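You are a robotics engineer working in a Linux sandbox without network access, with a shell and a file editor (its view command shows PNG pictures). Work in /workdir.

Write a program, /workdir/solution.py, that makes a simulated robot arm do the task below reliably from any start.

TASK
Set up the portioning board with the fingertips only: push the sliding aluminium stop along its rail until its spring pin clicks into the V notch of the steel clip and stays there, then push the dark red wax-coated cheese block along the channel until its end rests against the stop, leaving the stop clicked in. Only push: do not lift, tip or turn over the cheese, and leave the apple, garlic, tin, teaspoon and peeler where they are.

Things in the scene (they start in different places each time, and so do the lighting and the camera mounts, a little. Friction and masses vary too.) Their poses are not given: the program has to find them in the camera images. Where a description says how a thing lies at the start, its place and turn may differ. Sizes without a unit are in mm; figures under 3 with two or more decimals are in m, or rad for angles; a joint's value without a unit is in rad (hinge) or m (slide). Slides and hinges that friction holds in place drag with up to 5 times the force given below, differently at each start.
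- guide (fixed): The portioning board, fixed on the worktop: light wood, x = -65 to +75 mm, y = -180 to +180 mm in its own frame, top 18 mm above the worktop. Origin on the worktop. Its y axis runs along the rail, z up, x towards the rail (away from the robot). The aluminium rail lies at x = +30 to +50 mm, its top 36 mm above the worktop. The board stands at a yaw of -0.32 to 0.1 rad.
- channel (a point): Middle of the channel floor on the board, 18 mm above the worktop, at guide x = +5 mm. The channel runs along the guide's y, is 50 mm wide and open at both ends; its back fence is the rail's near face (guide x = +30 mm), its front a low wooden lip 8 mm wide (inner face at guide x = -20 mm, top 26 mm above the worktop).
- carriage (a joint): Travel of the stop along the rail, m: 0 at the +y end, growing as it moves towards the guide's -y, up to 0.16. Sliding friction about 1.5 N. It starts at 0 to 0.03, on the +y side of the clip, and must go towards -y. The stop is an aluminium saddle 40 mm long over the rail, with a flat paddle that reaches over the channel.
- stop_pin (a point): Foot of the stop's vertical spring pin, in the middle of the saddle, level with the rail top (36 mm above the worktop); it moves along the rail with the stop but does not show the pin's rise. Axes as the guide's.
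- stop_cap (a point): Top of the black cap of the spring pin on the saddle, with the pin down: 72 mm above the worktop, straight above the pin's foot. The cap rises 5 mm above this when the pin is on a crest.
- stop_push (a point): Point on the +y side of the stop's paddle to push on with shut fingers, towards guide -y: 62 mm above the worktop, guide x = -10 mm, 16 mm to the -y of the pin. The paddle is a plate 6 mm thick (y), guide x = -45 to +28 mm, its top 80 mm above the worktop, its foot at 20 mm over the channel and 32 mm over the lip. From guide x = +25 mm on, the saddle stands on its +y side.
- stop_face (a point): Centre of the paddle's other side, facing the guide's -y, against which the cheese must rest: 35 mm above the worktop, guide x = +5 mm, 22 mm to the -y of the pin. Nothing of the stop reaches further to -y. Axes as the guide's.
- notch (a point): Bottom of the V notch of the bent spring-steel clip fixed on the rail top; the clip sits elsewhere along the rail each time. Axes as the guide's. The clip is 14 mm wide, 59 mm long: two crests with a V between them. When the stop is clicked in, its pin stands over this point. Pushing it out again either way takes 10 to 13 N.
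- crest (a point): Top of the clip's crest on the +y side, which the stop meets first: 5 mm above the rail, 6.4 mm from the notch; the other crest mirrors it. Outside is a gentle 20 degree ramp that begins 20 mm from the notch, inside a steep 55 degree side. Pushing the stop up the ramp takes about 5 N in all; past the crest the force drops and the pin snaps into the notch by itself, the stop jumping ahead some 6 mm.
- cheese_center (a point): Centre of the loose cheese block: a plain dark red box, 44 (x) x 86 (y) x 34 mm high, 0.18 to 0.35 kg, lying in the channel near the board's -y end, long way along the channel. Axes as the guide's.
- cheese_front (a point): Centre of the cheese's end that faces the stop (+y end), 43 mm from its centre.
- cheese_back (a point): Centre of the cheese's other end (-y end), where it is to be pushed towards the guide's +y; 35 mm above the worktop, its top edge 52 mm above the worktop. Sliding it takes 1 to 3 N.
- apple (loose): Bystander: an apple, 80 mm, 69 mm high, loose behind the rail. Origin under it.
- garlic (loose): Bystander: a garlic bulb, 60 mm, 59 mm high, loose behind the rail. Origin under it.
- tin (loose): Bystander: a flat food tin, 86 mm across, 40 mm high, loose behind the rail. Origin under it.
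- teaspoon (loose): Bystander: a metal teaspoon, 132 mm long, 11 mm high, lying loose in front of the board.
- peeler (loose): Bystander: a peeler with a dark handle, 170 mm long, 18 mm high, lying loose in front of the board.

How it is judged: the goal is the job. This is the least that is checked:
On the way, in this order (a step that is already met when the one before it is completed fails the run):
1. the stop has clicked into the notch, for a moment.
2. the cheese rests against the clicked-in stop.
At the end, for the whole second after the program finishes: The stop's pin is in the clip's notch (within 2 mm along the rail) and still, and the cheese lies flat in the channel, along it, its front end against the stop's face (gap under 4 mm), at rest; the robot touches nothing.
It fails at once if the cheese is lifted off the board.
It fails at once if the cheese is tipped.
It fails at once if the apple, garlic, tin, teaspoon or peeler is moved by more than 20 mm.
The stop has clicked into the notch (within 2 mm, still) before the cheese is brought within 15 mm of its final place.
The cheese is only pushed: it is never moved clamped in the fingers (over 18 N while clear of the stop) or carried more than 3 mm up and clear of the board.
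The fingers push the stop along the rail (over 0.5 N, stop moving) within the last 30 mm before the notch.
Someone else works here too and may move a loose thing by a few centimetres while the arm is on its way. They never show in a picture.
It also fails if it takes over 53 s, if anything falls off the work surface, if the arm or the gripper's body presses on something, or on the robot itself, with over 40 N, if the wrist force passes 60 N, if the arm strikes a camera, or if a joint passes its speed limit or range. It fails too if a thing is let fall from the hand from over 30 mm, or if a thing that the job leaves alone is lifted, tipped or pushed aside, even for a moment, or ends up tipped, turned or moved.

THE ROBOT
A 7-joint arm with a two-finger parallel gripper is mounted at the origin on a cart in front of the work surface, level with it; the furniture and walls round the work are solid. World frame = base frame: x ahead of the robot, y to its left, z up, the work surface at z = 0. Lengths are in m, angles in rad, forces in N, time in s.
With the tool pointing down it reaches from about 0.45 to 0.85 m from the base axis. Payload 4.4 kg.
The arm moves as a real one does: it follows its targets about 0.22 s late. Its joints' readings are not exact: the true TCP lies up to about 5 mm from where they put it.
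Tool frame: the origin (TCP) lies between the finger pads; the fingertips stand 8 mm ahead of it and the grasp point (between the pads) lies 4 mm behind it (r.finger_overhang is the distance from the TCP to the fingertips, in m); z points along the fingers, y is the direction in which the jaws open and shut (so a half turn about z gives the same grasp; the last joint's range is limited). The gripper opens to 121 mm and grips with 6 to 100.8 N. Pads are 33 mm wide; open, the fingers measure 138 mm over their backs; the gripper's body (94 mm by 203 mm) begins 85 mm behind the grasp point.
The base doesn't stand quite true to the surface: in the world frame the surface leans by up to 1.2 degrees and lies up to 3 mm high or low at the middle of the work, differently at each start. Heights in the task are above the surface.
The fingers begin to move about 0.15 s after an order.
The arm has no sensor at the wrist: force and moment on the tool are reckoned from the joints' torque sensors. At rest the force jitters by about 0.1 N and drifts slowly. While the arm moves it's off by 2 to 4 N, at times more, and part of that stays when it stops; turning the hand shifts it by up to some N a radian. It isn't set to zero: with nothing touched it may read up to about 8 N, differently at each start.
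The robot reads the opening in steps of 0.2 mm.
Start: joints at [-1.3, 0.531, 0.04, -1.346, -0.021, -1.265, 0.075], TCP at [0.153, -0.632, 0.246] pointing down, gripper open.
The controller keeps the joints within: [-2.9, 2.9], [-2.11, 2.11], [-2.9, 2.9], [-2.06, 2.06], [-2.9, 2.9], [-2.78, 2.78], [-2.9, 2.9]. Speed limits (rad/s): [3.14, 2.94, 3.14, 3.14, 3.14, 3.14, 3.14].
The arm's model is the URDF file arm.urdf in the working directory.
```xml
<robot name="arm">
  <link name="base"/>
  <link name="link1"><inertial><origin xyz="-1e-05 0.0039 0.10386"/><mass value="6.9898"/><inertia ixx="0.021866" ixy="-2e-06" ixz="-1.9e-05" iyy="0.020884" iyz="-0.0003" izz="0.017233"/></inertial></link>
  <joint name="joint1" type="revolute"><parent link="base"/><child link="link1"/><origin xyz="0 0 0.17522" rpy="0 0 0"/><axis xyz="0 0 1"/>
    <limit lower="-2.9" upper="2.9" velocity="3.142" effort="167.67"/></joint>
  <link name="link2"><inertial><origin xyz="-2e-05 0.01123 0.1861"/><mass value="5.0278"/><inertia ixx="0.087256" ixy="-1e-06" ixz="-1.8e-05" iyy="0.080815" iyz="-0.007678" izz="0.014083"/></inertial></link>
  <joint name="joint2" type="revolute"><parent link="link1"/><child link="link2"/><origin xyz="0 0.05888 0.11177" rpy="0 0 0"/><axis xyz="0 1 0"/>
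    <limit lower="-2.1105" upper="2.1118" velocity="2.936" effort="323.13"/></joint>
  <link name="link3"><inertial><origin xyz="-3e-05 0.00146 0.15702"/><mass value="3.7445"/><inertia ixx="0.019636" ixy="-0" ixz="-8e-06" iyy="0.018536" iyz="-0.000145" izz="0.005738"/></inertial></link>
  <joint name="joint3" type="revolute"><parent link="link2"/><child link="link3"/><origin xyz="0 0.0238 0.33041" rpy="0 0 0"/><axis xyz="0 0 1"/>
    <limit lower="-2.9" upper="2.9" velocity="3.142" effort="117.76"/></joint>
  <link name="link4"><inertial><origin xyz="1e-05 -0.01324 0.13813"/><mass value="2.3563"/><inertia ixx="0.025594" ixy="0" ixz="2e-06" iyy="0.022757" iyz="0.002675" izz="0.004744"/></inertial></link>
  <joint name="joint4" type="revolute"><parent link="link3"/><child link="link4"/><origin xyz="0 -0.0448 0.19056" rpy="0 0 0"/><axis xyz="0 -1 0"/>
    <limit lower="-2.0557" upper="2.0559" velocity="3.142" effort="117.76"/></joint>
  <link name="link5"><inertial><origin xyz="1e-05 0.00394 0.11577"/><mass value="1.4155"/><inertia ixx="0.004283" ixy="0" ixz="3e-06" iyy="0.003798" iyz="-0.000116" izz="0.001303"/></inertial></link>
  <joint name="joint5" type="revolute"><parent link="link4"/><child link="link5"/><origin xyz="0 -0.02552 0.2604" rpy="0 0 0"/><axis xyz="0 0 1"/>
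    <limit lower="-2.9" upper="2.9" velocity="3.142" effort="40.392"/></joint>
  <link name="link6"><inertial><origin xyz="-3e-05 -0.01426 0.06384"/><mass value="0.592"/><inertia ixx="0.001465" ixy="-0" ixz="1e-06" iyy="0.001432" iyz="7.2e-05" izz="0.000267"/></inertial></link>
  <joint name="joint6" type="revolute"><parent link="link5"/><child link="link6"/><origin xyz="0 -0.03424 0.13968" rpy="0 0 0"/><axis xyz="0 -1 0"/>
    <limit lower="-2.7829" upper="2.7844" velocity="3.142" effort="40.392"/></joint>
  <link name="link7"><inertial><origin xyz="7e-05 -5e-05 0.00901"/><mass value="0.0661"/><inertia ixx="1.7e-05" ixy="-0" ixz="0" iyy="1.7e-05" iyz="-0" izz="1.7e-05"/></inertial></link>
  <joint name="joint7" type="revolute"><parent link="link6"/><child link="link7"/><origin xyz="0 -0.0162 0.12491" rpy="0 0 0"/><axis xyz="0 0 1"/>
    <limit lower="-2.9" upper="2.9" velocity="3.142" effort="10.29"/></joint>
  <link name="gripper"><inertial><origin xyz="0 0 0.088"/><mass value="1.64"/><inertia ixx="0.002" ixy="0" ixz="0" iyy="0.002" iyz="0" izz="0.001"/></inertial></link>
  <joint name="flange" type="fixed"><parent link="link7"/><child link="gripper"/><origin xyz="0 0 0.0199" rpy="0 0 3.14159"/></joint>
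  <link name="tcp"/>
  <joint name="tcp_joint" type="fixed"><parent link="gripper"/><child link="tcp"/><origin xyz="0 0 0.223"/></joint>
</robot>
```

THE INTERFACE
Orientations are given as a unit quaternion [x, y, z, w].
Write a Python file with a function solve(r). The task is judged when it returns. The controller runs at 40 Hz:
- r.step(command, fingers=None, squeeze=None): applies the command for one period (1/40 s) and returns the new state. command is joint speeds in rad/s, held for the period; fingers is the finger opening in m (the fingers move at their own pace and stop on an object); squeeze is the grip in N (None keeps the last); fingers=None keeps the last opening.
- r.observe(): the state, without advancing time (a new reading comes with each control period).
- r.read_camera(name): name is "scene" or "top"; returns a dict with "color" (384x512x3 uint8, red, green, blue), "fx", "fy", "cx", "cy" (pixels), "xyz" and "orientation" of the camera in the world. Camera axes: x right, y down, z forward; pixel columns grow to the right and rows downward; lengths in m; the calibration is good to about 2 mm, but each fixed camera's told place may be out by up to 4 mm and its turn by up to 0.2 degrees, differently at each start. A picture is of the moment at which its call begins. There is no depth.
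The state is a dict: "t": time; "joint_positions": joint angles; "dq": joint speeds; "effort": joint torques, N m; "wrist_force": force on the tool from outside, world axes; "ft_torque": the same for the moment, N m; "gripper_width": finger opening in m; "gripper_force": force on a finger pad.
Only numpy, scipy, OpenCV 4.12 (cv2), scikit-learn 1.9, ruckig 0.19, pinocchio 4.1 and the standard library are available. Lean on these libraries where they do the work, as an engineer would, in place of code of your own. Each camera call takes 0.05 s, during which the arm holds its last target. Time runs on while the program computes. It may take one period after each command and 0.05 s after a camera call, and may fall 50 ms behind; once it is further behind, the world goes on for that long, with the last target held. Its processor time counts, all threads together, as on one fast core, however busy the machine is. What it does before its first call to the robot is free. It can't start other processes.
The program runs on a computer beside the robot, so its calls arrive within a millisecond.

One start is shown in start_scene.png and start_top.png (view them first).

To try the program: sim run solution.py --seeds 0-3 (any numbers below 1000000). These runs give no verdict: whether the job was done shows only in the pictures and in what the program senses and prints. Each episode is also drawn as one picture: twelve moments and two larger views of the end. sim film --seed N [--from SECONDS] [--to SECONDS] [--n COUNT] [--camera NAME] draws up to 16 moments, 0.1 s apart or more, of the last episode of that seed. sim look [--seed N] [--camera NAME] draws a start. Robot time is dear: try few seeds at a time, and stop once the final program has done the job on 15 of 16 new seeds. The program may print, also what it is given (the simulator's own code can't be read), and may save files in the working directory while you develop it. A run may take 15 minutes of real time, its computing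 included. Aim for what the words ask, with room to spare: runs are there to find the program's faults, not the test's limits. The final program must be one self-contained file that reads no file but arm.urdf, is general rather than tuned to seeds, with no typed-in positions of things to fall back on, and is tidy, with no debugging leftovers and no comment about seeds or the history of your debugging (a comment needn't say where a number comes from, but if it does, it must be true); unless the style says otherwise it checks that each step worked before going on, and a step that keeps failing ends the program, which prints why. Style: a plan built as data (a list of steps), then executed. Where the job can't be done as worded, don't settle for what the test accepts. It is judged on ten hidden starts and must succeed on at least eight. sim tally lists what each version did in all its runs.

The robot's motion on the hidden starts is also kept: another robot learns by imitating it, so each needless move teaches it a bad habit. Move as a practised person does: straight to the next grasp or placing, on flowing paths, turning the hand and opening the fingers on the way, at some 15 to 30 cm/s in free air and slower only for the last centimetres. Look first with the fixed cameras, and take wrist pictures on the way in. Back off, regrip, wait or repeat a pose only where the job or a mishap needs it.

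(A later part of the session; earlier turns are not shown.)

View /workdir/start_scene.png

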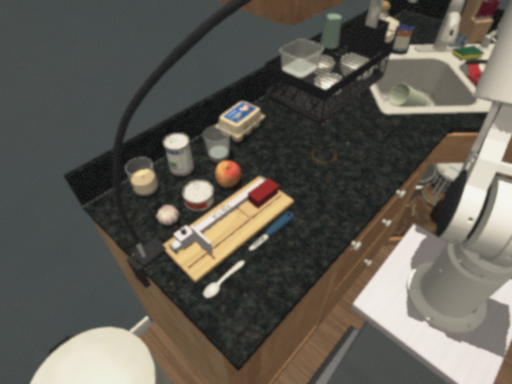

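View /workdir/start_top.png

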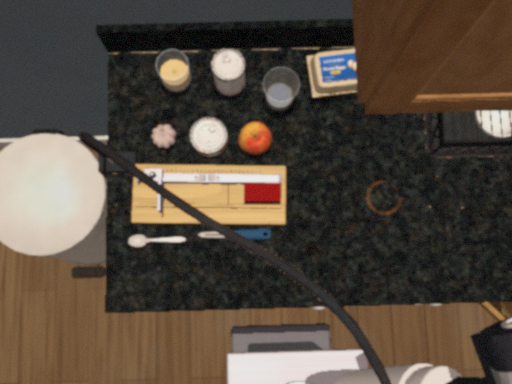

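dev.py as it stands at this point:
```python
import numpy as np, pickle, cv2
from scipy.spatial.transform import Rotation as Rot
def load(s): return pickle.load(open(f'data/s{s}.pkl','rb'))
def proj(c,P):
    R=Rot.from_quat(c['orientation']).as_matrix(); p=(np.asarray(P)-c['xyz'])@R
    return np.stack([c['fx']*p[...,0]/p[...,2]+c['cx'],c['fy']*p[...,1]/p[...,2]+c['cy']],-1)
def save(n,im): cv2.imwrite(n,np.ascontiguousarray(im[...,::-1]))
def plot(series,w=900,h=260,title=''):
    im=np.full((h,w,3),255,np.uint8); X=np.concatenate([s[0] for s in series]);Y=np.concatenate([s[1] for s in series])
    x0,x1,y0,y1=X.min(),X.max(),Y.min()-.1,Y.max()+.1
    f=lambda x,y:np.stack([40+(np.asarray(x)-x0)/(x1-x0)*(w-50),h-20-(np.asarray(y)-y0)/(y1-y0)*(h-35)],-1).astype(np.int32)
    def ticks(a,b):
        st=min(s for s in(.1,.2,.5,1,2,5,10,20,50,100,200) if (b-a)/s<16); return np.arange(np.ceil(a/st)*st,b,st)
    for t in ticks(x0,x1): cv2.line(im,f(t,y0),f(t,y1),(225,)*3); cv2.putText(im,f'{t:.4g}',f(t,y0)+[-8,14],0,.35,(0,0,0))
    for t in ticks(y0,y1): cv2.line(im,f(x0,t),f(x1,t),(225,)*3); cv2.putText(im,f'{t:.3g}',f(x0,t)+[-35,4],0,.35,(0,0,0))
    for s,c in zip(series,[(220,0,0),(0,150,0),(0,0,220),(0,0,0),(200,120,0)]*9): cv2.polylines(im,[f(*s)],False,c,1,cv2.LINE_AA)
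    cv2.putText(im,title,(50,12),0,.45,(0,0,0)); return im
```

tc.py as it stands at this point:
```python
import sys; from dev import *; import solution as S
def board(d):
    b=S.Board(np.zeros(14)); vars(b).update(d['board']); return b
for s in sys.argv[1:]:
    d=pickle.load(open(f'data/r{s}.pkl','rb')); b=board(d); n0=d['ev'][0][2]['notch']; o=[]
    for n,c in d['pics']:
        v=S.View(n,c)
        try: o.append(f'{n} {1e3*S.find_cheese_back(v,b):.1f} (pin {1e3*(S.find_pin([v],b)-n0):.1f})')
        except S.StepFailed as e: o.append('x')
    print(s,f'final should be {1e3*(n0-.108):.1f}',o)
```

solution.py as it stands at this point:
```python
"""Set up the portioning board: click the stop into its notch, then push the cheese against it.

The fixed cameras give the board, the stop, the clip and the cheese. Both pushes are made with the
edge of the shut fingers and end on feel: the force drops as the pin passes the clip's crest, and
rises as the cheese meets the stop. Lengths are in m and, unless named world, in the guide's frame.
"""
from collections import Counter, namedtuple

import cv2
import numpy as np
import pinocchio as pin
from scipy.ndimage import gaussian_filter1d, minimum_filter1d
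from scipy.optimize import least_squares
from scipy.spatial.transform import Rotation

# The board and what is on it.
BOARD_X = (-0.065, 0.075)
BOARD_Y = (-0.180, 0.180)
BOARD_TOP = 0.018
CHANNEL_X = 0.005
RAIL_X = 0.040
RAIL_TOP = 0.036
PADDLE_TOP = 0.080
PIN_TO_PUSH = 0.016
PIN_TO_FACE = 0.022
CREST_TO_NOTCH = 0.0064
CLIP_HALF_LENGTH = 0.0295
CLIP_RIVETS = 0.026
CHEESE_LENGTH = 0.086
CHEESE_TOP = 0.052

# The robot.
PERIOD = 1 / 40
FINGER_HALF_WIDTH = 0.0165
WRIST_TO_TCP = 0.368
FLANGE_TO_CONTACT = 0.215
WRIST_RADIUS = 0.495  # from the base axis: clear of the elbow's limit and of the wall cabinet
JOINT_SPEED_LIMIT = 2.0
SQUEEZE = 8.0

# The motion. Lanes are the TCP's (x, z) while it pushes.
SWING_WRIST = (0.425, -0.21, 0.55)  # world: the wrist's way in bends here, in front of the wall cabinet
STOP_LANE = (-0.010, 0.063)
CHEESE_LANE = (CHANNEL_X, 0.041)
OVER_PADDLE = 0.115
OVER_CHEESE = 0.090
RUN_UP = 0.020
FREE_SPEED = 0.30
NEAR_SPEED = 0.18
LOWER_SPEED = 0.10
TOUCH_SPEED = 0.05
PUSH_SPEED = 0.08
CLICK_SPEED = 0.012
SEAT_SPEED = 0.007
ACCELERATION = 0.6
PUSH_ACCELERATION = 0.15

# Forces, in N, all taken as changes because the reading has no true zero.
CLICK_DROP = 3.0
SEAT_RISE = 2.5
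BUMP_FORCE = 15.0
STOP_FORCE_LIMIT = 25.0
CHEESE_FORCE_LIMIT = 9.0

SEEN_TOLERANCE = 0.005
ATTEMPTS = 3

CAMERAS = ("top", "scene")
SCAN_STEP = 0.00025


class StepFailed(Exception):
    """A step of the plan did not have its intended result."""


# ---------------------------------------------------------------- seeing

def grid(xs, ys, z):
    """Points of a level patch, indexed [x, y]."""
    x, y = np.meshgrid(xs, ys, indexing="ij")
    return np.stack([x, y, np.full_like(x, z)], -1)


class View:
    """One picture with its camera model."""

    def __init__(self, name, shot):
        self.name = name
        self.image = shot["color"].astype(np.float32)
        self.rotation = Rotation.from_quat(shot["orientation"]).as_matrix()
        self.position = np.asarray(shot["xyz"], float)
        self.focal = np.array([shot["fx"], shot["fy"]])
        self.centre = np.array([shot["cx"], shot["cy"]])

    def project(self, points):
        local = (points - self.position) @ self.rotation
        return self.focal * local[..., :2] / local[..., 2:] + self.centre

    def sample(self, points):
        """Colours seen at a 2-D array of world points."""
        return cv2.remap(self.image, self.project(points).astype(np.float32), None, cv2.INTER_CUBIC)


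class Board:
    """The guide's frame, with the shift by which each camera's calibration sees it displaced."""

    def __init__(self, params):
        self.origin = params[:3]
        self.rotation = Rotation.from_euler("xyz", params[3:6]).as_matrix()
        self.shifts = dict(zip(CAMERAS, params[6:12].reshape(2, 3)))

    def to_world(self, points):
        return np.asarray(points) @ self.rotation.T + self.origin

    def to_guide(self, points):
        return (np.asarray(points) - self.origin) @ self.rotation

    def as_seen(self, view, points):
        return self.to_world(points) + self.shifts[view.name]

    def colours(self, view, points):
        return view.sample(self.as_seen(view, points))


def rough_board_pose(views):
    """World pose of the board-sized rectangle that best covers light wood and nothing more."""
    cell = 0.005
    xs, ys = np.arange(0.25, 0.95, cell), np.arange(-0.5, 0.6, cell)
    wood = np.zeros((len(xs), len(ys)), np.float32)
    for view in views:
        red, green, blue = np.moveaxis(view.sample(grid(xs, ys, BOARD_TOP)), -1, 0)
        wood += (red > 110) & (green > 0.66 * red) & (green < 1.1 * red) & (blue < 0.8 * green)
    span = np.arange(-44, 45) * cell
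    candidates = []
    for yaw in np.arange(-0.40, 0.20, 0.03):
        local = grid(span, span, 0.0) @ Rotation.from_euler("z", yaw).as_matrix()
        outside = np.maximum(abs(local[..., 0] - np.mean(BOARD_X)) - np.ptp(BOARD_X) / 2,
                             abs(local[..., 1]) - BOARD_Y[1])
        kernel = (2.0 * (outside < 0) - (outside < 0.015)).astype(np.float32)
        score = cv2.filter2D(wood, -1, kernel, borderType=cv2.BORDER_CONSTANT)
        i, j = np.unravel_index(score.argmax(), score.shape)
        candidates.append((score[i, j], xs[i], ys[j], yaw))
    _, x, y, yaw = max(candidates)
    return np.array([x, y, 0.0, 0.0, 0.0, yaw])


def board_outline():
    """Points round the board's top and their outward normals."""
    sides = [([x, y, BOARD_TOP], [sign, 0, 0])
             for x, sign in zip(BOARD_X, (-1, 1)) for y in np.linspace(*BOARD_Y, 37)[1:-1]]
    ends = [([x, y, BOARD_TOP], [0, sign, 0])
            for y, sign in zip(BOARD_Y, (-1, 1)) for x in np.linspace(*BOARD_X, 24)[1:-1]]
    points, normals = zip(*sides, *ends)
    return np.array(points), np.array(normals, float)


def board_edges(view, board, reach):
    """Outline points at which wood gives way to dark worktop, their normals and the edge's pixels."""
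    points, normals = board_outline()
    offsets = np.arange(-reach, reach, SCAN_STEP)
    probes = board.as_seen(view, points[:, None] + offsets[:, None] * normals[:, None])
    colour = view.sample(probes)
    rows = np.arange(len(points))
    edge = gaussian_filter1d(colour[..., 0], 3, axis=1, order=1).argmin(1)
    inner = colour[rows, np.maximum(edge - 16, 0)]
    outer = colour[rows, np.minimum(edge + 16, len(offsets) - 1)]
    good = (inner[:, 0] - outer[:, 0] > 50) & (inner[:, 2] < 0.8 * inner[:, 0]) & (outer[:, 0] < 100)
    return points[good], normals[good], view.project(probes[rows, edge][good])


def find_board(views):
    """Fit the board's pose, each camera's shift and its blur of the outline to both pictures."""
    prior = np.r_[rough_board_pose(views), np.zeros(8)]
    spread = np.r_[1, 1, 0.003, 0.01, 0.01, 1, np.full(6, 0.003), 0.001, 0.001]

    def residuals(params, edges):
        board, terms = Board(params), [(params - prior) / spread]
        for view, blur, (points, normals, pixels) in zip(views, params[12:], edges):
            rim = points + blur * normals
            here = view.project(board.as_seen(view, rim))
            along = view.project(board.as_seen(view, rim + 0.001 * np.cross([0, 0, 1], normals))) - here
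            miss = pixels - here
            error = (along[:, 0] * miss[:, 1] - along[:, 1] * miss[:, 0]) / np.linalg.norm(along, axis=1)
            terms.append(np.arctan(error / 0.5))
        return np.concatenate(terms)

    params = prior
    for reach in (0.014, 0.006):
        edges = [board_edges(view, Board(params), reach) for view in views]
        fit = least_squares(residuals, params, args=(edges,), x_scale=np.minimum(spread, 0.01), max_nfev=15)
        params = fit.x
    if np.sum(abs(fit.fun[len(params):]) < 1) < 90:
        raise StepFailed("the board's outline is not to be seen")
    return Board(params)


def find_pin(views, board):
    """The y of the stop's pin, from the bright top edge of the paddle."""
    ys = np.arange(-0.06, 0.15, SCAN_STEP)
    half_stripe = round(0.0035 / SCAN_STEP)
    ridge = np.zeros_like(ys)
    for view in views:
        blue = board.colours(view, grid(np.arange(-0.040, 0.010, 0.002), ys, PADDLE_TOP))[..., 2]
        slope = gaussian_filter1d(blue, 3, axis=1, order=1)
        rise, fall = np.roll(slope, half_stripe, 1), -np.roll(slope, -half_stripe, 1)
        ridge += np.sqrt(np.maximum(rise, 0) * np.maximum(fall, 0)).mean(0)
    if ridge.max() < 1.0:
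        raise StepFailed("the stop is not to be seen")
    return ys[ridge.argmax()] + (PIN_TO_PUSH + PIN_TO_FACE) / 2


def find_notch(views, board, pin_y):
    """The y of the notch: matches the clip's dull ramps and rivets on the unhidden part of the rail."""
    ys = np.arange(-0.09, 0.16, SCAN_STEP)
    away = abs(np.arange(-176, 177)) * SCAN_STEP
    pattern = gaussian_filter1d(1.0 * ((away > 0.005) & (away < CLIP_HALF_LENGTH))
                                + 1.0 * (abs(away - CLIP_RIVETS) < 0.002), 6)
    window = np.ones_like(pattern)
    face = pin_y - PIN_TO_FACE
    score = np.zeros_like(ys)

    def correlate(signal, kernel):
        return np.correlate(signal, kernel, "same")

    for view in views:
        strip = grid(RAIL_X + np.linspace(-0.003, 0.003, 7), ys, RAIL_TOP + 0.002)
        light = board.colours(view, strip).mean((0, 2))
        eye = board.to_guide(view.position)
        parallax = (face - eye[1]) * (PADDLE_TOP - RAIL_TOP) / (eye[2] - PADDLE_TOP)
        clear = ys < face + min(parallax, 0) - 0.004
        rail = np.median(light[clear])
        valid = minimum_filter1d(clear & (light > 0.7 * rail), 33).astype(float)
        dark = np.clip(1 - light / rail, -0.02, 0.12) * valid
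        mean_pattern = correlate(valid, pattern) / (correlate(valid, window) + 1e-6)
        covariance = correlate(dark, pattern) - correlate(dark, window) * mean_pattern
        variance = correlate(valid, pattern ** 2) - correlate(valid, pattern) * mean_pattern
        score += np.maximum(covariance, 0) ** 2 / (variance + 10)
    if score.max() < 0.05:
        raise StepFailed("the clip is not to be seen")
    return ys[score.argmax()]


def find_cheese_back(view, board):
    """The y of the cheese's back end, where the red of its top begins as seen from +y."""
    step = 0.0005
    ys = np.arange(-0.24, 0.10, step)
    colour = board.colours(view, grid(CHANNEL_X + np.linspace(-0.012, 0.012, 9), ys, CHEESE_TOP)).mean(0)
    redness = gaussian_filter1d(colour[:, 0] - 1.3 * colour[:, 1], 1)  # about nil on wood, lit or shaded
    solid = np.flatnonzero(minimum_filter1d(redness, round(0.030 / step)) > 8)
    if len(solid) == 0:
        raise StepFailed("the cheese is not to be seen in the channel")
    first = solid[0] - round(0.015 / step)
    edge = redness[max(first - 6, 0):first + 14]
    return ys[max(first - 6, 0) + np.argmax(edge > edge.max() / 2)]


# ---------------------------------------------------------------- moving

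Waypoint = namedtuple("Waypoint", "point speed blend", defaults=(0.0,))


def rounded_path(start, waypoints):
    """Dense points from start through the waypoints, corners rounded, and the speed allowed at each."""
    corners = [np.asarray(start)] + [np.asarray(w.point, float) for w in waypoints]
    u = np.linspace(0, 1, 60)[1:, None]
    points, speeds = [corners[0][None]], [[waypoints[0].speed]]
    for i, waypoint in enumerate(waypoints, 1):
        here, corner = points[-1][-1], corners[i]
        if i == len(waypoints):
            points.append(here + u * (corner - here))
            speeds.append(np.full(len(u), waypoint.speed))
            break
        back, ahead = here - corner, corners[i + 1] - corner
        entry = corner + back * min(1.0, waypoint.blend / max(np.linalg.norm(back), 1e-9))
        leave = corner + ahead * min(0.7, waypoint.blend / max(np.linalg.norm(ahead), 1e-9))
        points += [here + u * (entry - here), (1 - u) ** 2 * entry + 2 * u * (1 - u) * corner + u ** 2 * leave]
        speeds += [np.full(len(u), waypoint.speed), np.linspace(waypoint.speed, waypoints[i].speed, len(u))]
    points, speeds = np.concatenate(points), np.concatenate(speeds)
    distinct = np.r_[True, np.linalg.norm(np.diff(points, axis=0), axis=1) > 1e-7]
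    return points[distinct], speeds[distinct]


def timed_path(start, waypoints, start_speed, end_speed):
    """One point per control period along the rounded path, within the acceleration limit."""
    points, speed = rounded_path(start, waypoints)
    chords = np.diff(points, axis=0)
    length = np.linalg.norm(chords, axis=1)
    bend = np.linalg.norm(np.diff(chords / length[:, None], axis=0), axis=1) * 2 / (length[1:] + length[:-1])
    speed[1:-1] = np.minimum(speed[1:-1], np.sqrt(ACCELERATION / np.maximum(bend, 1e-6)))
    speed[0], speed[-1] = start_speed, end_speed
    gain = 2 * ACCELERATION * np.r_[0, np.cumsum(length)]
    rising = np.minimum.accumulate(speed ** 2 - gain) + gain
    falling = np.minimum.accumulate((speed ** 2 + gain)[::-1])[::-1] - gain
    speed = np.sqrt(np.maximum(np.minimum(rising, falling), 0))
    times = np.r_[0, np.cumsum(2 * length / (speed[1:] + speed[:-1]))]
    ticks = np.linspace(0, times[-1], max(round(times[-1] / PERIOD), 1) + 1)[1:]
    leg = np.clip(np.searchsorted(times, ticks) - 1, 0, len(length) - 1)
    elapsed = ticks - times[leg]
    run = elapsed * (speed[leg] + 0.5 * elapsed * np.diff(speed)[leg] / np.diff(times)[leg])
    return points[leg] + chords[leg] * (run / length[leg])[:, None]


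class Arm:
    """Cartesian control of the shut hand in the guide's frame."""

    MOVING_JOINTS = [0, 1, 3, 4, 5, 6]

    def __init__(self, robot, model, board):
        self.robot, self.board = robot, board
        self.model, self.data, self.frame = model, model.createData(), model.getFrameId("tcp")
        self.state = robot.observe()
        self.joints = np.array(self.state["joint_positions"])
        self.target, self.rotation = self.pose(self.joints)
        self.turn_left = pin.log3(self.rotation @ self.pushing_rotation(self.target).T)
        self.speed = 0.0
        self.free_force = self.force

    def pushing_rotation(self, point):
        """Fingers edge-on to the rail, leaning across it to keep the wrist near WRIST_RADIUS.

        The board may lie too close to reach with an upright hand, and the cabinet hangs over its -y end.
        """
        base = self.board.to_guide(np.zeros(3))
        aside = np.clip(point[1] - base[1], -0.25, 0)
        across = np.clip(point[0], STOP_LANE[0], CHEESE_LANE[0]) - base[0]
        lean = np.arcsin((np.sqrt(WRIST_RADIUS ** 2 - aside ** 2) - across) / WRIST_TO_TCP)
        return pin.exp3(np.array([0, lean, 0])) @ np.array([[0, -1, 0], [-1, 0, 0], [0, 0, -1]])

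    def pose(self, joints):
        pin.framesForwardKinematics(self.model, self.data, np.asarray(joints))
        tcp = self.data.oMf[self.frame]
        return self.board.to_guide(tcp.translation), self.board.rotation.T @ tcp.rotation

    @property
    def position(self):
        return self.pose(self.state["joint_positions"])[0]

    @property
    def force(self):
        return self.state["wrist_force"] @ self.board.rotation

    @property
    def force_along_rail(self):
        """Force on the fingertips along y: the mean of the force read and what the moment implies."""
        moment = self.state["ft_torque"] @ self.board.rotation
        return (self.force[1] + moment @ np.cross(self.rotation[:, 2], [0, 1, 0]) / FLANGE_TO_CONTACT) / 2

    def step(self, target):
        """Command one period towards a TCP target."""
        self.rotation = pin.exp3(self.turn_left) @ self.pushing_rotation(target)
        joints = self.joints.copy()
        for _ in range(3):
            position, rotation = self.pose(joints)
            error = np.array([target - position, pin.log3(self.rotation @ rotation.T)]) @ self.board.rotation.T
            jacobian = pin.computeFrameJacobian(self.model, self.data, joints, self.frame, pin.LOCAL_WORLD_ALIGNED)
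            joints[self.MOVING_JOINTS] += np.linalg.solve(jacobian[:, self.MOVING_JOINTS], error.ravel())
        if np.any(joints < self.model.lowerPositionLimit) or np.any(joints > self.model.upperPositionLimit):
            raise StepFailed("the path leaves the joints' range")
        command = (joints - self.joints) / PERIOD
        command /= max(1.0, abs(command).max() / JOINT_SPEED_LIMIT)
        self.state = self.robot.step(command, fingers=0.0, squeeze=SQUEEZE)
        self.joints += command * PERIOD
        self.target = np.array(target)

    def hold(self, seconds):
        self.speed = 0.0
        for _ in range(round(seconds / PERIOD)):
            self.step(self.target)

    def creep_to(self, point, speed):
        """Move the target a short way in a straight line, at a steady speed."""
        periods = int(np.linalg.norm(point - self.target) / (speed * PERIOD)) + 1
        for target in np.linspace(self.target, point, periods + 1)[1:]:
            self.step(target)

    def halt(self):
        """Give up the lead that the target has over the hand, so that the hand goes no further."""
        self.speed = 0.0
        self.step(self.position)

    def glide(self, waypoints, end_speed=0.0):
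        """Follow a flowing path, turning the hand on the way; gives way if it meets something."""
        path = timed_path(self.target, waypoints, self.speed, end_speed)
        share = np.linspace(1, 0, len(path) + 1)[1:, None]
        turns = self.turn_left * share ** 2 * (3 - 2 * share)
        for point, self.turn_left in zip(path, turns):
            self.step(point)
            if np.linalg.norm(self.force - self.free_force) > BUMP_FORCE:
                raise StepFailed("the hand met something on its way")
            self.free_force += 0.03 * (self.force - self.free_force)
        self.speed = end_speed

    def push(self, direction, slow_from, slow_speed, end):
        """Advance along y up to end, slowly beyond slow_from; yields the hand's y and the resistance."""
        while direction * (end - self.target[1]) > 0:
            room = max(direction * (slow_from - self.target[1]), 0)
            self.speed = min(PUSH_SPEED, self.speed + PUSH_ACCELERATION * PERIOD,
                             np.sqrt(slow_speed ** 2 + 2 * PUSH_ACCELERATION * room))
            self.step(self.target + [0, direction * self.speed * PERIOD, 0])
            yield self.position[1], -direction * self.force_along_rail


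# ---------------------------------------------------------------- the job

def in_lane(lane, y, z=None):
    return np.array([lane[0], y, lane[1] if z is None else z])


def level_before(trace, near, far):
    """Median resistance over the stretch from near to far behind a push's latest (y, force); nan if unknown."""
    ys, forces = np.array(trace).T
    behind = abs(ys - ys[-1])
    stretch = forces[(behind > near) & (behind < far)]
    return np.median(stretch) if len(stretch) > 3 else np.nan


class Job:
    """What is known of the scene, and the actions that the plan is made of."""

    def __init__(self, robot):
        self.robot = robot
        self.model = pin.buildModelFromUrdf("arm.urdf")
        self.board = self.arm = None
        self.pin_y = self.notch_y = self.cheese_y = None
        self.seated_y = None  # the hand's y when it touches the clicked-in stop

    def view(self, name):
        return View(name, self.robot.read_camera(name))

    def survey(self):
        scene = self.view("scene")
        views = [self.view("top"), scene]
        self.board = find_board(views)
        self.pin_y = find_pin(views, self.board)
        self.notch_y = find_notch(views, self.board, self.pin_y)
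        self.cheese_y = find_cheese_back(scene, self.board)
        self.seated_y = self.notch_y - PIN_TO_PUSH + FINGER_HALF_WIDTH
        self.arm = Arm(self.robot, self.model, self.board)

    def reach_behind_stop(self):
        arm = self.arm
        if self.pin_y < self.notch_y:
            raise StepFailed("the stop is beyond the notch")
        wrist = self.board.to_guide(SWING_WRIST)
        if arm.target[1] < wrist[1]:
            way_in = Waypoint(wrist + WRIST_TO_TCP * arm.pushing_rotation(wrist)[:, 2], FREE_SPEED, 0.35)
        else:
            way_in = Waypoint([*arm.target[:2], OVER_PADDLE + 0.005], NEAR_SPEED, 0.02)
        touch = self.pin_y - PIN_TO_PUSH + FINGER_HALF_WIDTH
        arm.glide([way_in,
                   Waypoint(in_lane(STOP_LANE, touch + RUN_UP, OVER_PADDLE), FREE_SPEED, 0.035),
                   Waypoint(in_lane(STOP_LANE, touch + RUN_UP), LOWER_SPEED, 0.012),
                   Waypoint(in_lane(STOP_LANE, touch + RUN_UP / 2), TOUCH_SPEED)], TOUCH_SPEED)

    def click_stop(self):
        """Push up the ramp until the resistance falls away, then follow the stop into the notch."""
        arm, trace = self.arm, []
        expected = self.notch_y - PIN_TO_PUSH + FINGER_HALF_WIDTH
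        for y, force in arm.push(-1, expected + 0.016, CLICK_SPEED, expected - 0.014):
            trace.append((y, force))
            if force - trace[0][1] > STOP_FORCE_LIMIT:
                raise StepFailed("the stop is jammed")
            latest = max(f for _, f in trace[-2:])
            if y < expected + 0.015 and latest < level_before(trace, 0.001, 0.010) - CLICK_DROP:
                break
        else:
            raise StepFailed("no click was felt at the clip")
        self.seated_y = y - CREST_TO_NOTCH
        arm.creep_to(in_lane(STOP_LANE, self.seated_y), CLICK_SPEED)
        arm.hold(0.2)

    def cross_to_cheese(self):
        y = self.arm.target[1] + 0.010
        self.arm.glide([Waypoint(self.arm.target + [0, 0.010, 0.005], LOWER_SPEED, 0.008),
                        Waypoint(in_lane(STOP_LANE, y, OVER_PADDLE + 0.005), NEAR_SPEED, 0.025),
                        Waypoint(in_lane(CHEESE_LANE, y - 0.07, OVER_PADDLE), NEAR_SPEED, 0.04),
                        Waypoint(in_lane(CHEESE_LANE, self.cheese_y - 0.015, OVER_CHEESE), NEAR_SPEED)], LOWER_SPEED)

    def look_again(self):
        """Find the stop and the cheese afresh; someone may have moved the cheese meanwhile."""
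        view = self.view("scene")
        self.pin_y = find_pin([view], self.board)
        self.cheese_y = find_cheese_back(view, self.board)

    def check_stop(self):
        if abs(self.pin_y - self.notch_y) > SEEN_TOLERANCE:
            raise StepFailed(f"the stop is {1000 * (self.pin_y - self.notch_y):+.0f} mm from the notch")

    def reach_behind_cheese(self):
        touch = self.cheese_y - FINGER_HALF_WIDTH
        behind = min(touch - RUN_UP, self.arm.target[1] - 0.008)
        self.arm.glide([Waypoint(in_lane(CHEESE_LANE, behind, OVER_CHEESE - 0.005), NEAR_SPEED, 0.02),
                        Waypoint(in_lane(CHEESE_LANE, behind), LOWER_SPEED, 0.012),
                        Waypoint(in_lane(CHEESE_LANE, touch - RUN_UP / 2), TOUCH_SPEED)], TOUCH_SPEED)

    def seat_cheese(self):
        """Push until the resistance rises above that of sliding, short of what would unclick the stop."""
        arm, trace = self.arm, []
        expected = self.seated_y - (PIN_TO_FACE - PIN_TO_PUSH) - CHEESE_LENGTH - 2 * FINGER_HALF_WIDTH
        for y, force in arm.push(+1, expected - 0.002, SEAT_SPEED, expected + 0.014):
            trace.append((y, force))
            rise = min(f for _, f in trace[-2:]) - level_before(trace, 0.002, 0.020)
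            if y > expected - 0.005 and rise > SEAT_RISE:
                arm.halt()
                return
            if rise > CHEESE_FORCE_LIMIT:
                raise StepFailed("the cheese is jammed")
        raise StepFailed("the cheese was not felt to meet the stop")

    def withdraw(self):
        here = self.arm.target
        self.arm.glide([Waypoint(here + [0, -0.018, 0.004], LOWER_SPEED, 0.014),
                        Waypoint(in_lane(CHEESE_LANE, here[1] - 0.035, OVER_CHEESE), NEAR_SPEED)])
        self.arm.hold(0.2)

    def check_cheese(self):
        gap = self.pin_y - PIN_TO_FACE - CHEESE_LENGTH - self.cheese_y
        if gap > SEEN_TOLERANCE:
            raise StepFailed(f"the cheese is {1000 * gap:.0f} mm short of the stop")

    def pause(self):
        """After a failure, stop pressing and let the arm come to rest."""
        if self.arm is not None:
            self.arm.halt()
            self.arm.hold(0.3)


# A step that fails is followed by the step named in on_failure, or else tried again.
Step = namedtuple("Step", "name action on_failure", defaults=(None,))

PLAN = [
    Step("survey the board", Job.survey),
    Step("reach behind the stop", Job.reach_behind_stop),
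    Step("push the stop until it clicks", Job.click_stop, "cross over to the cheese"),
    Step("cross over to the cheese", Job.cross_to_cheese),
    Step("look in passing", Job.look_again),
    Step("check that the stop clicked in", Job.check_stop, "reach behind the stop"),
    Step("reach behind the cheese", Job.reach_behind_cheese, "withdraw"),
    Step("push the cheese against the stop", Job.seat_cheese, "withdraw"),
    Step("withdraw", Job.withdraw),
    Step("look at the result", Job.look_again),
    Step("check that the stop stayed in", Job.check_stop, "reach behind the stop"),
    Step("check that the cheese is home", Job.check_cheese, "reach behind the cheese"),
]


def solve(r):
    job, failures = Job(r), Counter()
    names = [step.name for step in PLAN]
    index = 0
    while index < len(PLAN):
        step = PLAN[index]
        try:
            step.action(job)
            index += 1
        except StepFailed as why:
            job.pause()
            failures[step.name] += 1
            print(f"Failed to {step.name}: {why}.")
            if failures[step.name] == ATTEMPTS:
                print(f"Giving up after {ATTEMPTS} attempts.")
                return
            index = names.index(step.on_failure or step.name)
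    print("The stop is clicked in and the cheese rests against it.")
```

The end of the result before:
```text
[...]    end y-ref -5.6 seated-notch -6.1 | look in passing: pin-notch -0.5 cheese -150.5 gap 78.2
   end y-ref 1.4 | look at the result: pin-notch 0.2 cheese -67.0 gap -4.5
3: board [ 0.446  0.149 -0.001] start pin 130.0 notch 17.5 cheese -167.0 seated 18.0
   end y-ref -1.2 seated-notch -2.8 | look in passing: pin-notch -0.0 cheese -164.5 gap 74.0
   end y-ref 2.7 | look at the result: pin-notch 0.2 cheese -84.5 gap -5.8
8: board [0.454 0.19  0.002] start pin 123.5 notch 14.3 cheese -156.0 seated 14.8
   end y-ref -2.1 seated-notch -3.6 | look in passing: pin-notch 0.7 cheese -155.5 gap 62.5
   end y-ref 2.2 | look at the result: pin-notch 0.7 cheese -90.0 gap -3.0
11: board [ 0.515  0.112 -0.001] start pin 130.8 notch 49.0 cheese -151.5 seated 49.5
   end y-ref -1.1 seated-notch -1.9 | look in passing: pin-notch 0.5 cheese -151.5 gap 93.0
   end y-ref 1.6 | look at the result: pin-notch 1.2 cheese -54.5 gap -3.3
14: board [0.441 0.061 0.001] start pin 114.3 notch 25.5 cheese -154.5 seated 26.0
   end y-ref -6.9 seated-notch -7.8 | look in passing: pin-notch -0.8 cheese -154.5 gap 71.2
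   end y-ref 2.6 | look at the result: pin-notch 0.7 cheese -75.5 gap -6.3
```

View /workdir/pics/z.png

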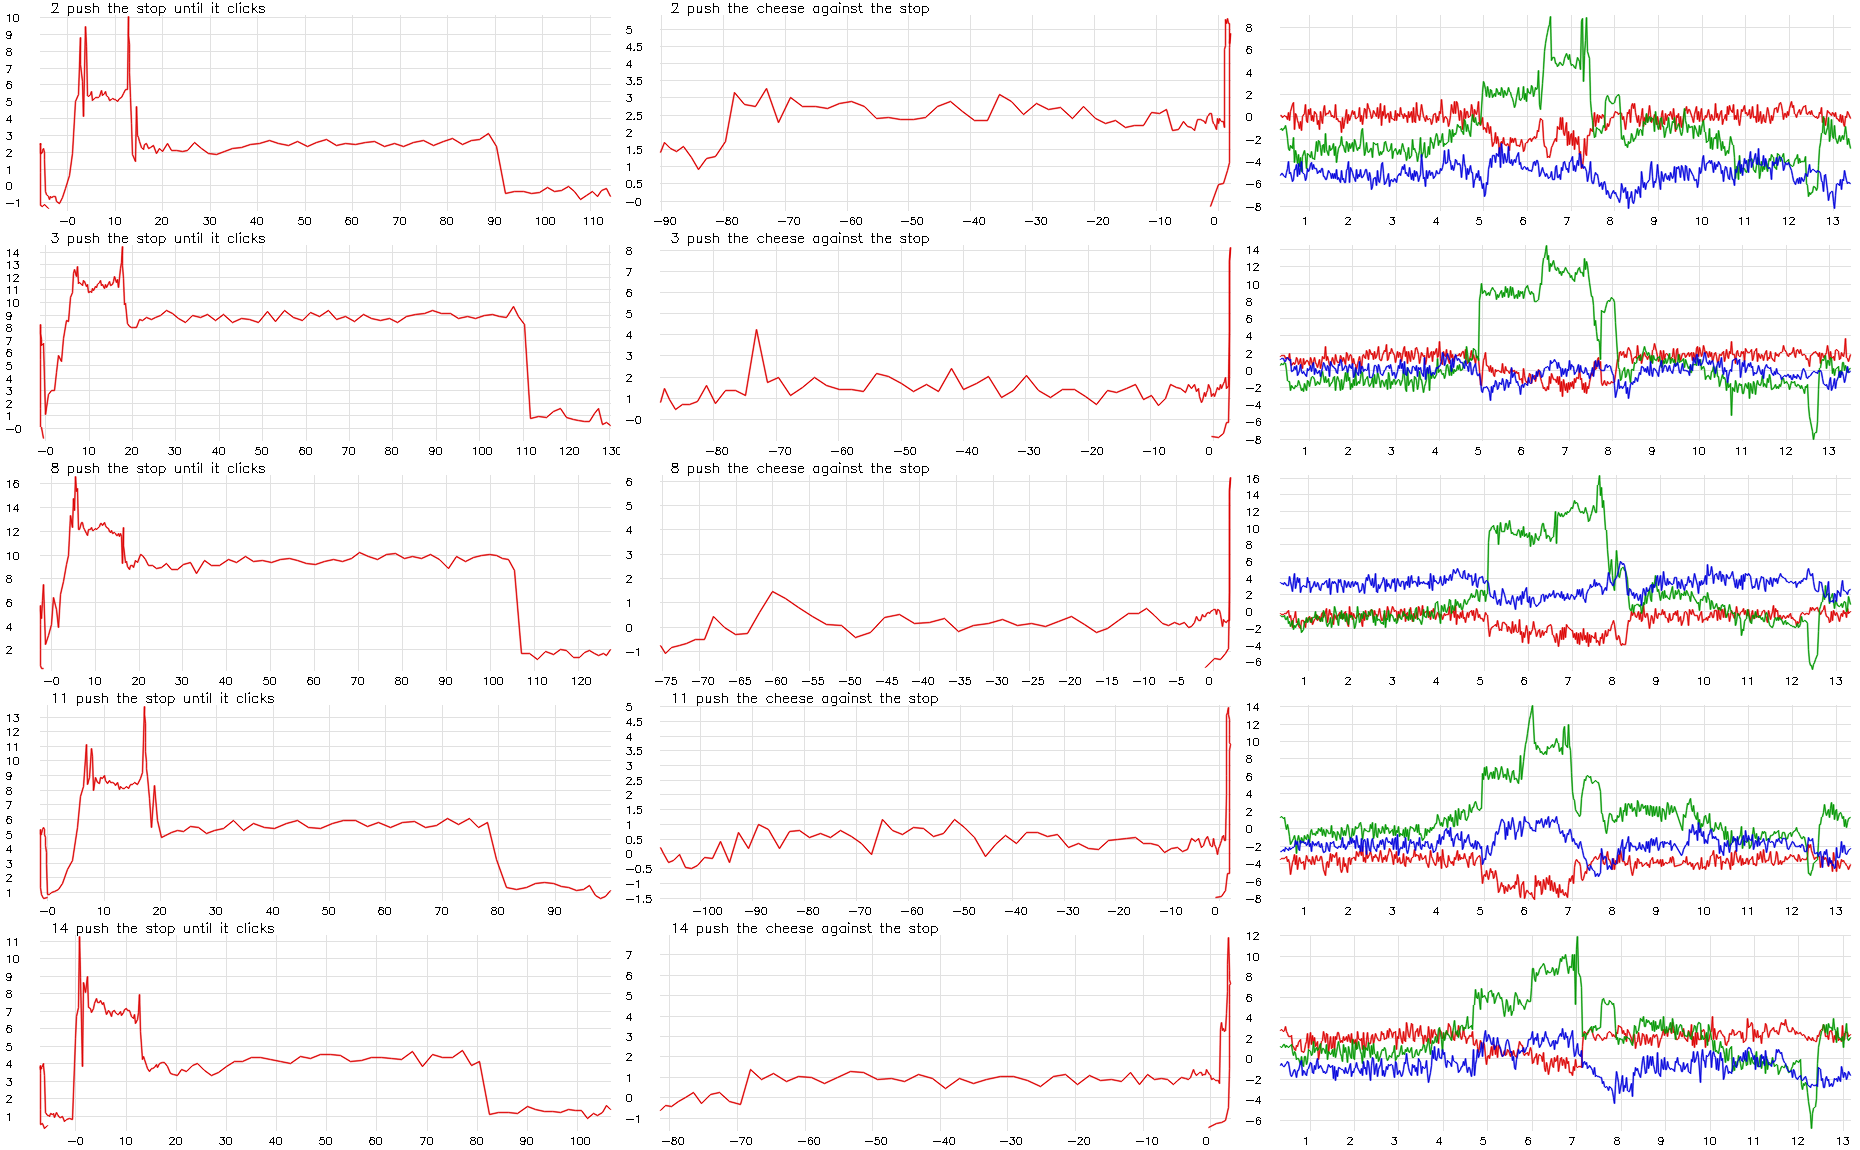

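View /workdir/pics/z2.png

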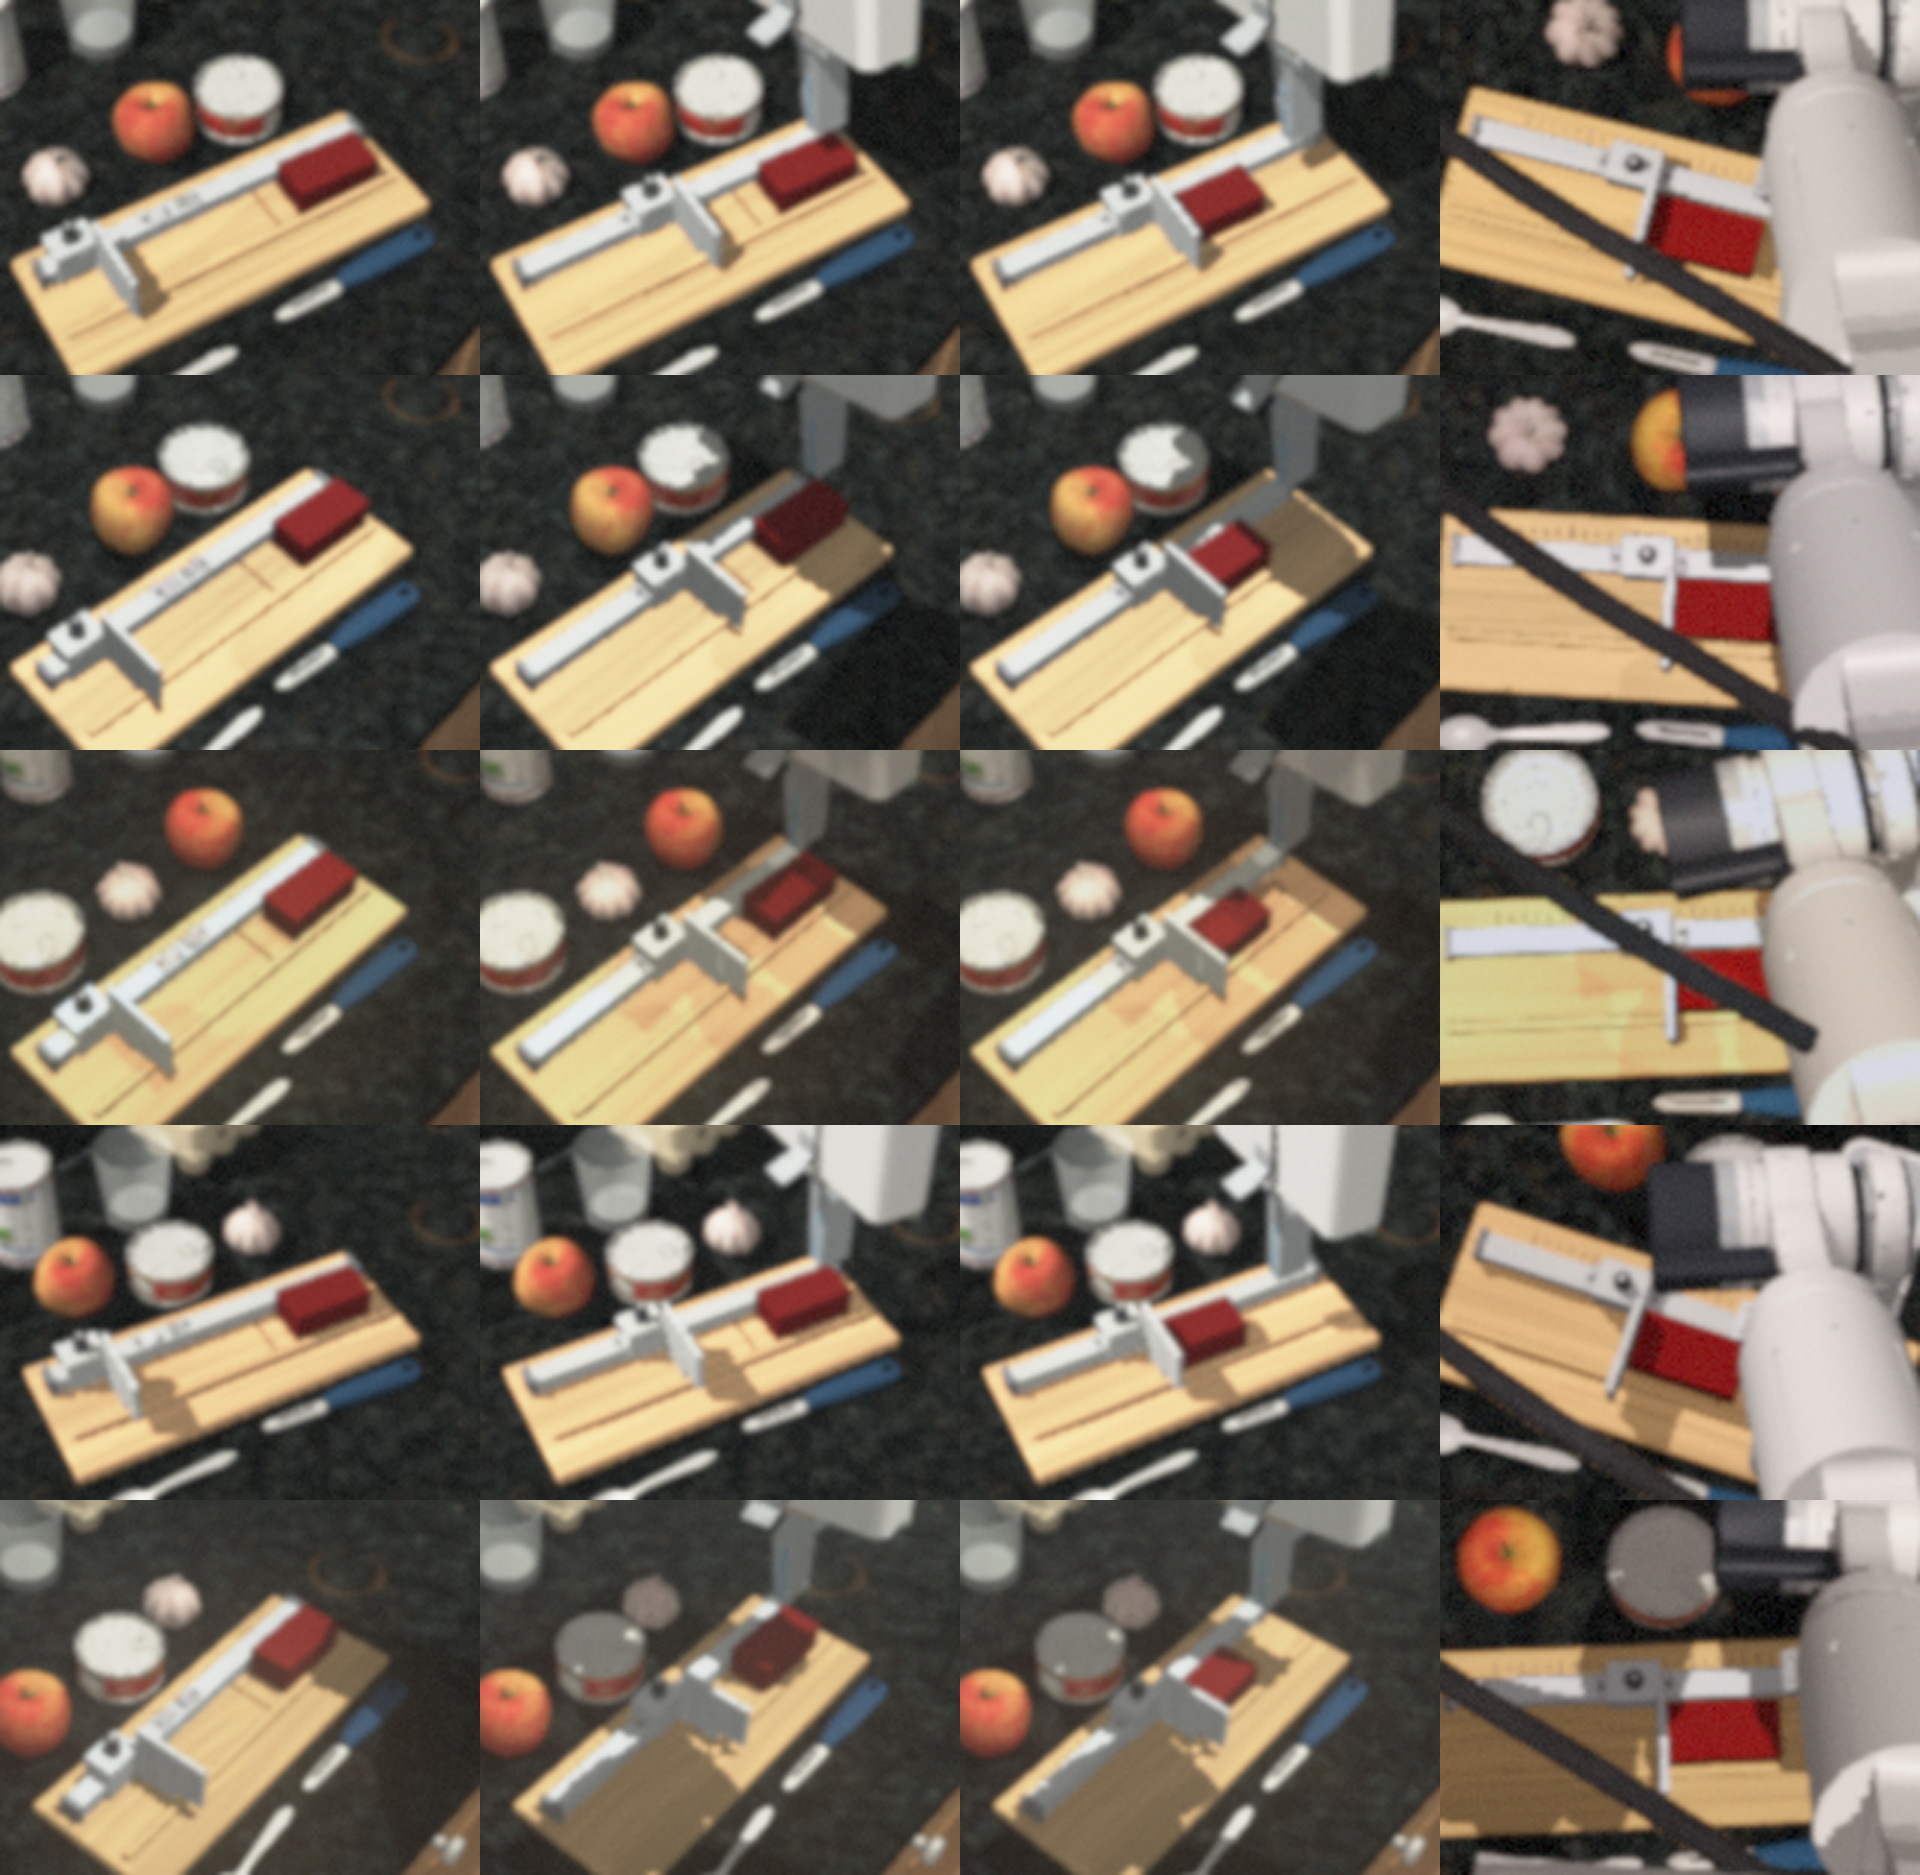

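```bash
cd /workdir; cp solution.py old.py; python - <<'E'
s=open('solution.py').read()
def rep(a,b):
    global s
    assert a in s,a
    s=s.replace(a,b)
a=s.index("def find_pin"); b=s.index("def find_notch")
s=s[:a]+'''def find_pin(view, board):
    """The y of the stop's pin, from where wood or cheese gives way to the grey paddle as seen from +y."""
    ys = np.arange(-0.07, 0.135, SCAN_STEP)
    red, _, blue = board.colours(view, grid(np.linspace(-0.040, -0.014, 14), ys, PADDLE_TOP)).mean(0).T
    greyness = gaussian_filter1d(np.clip(blue / red, 0.55, 1.0), 2)  # much the same lit or shaded
    reach = round(0.004 / SCAN_STEP)
    rise = np.correlate(greyness, np.repeat([-1.0, 1.0], reach) / reach, "valid")
    if rise.max() < 0.08:
        raise StepFailed("the stop is not to be seen")
    return ys[rise.argmax() + reach] + PIN_TO_FACE


'''+s[b:]
rep("find_pin(views, self.board)","find_pin(scene, self.board)")
rep("find_pin([view], self.board)","find_pin(view, self.board)")
rep('''    first = solid[0] - round(0.015 / step)
    edge = redness[max(first - 6, 0):first + 14]
    return ys[max(first - 6, 0) + np.argmax(edge > edge.max() / 2)]
''','''    near_end = abs(ys - (ys[solid[0]] - 0.015)) < 0.006
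    edge = redness[near_end]
    return ys[near_end][np.argmax(edge > (edge[0] + edge.max()) / 2)]
''')
rep("expected - 0.014):","expected - 0.018):")
open('solution.py','w').write(s)
E
cat > tc.py <<'E'
import sys; from dev import *; import solution as S, old as O
def board(d):
    b=S.Board(np.zeros(14)); vars(b).update(d['board']); return b
def sc(view,board):
    ys = np.arange(-0.07, 0.135, S.SCAN_STEP)
    red, _, blue = board.colours(view, S.grid(np.linspace(-0.040, -0.014, 14), ys, .08)).mean(0).T
    g=S.gaussian_filter1d(np.clip(blue / red, 0.55, 1.0), 2); r=np.correlate(g,np.repeat([-1.,1],16)/16,'valid'); i=r.argmax()
    return f'{r[i]:.2f}/{r[abs(np.arange(len(r))-i)>32].max():.2f}'
for s in sys.argv[1:]:
    d=pickle.load(open(f'data/r{s}.pkl','rb')); b=board(d); n0=d['ev'][0][2]['notch']; o=[]
    for n,c in d['pics']:
        if n=='top': continue
        v=S.View(n,c)
        o.append(f'ch {1e3*(S.find_cheese_back(v,b)-n0+.108):.1f} pin {1e3*(S.find_pin(v,b)-n0):.1f} old {1e3*(O.find_pin([v],b)-n0):.1f} {sc(v,b)}')
    print(s,' | '.join(o))
for s in range(16):
    d=load(s); vs=[S.View(n,d[n][0]) for n in S.CAMERAS]; b=S.find_board(vs)
    print(s,f'{1e3*(S.find_pin(vs[1],b)-O.find_pin(vs,b)):.1f}',sc(vs[1],b),end='; ')
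E
python tc.py 0 1b 9 2 3 8 11 14
```

```text
0 ch -82.8 pin 63.8 old 64.5 0.19/0.04 | ch -81.8 pin 0.5 old 1.2 0.18/0.03 | ch 4.3 pin -1.0 old 1.0 0.25/0.00
1b ch -78.8 pin 104.0 old 104.8 0.14/0.04 | ch -78.8 pin 1.7 old -0.3 0.13/0.04 | ch 5.3 pin -0.0 old 0.7 0.20/0.05
9 ch -101.8 pin 56.0 old 57.3 0.18/0.03 | ch -100.3 pin -1.8 old -0.0 0.17/0.03 | ch 3.3 pin -3.0 old -0.0 0.24/0.01
2 ch -78.8 pin 93.8 old 96.3 0.21/0.05 | ch -79.3 pin -3.3 old -0.5 0.23/0.05 | ch 3.3 pin -2.5 old 0.2 0.30/0.00
3 ch -77.5 pin 112.5 old 113.0 0.17/0.04 | ch -75.5 pin -1.0 old -0.0 0.19/0.04 | ch 4.5 pin -2.0 old 0.2 0.27/0.02
8 ch -63.3 pin 108.3 old 109.0 0.22/0.04 | ch -62.8 pin -1.0 old 0.7 0.19/0.03 | ch 3.3 pin -1.5 old 0.7 0.22/0.02
11 ch -93.5 pin 78.8 old 81.5 0.18/0.06 | ch -93.5 pin -1.5 old 0.5 0.18/0.06 | ch 3.0 pin -3.0 old 1.2 0.26/0.01
14 ch -73.0 pin 88.0 old 88.8 0.16/0.02 | ch -73.0 pin -1.5 old -0.8 0.15/0.02 | ch 5.5 pin -1.8 old 0.7 0.23/0.02
0 -1.0 0.19/0.04; 1 -1.5 0.15/0.04; 2 -3.0 0.21/0.05; 3 0.0 0.17/0.04; 4 -0.8 0.18/0.04; 5 -1.5 0.16/0.04; 6 -1.0 0.15/0.04; 7 -0.5 0.18/0.04; 8 -1.0 0.22/0.04; 9 -1.5 0.18/0.03; 10 -0.8 0.18/0.03; 11 -3.0 0.18/0.06; 12 -1.0 0.22/0.05; 13 -1.0 0.20/0.04; 14 -0.8 0.16/0.02; 15 -1.5 0.18/0.08;
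```

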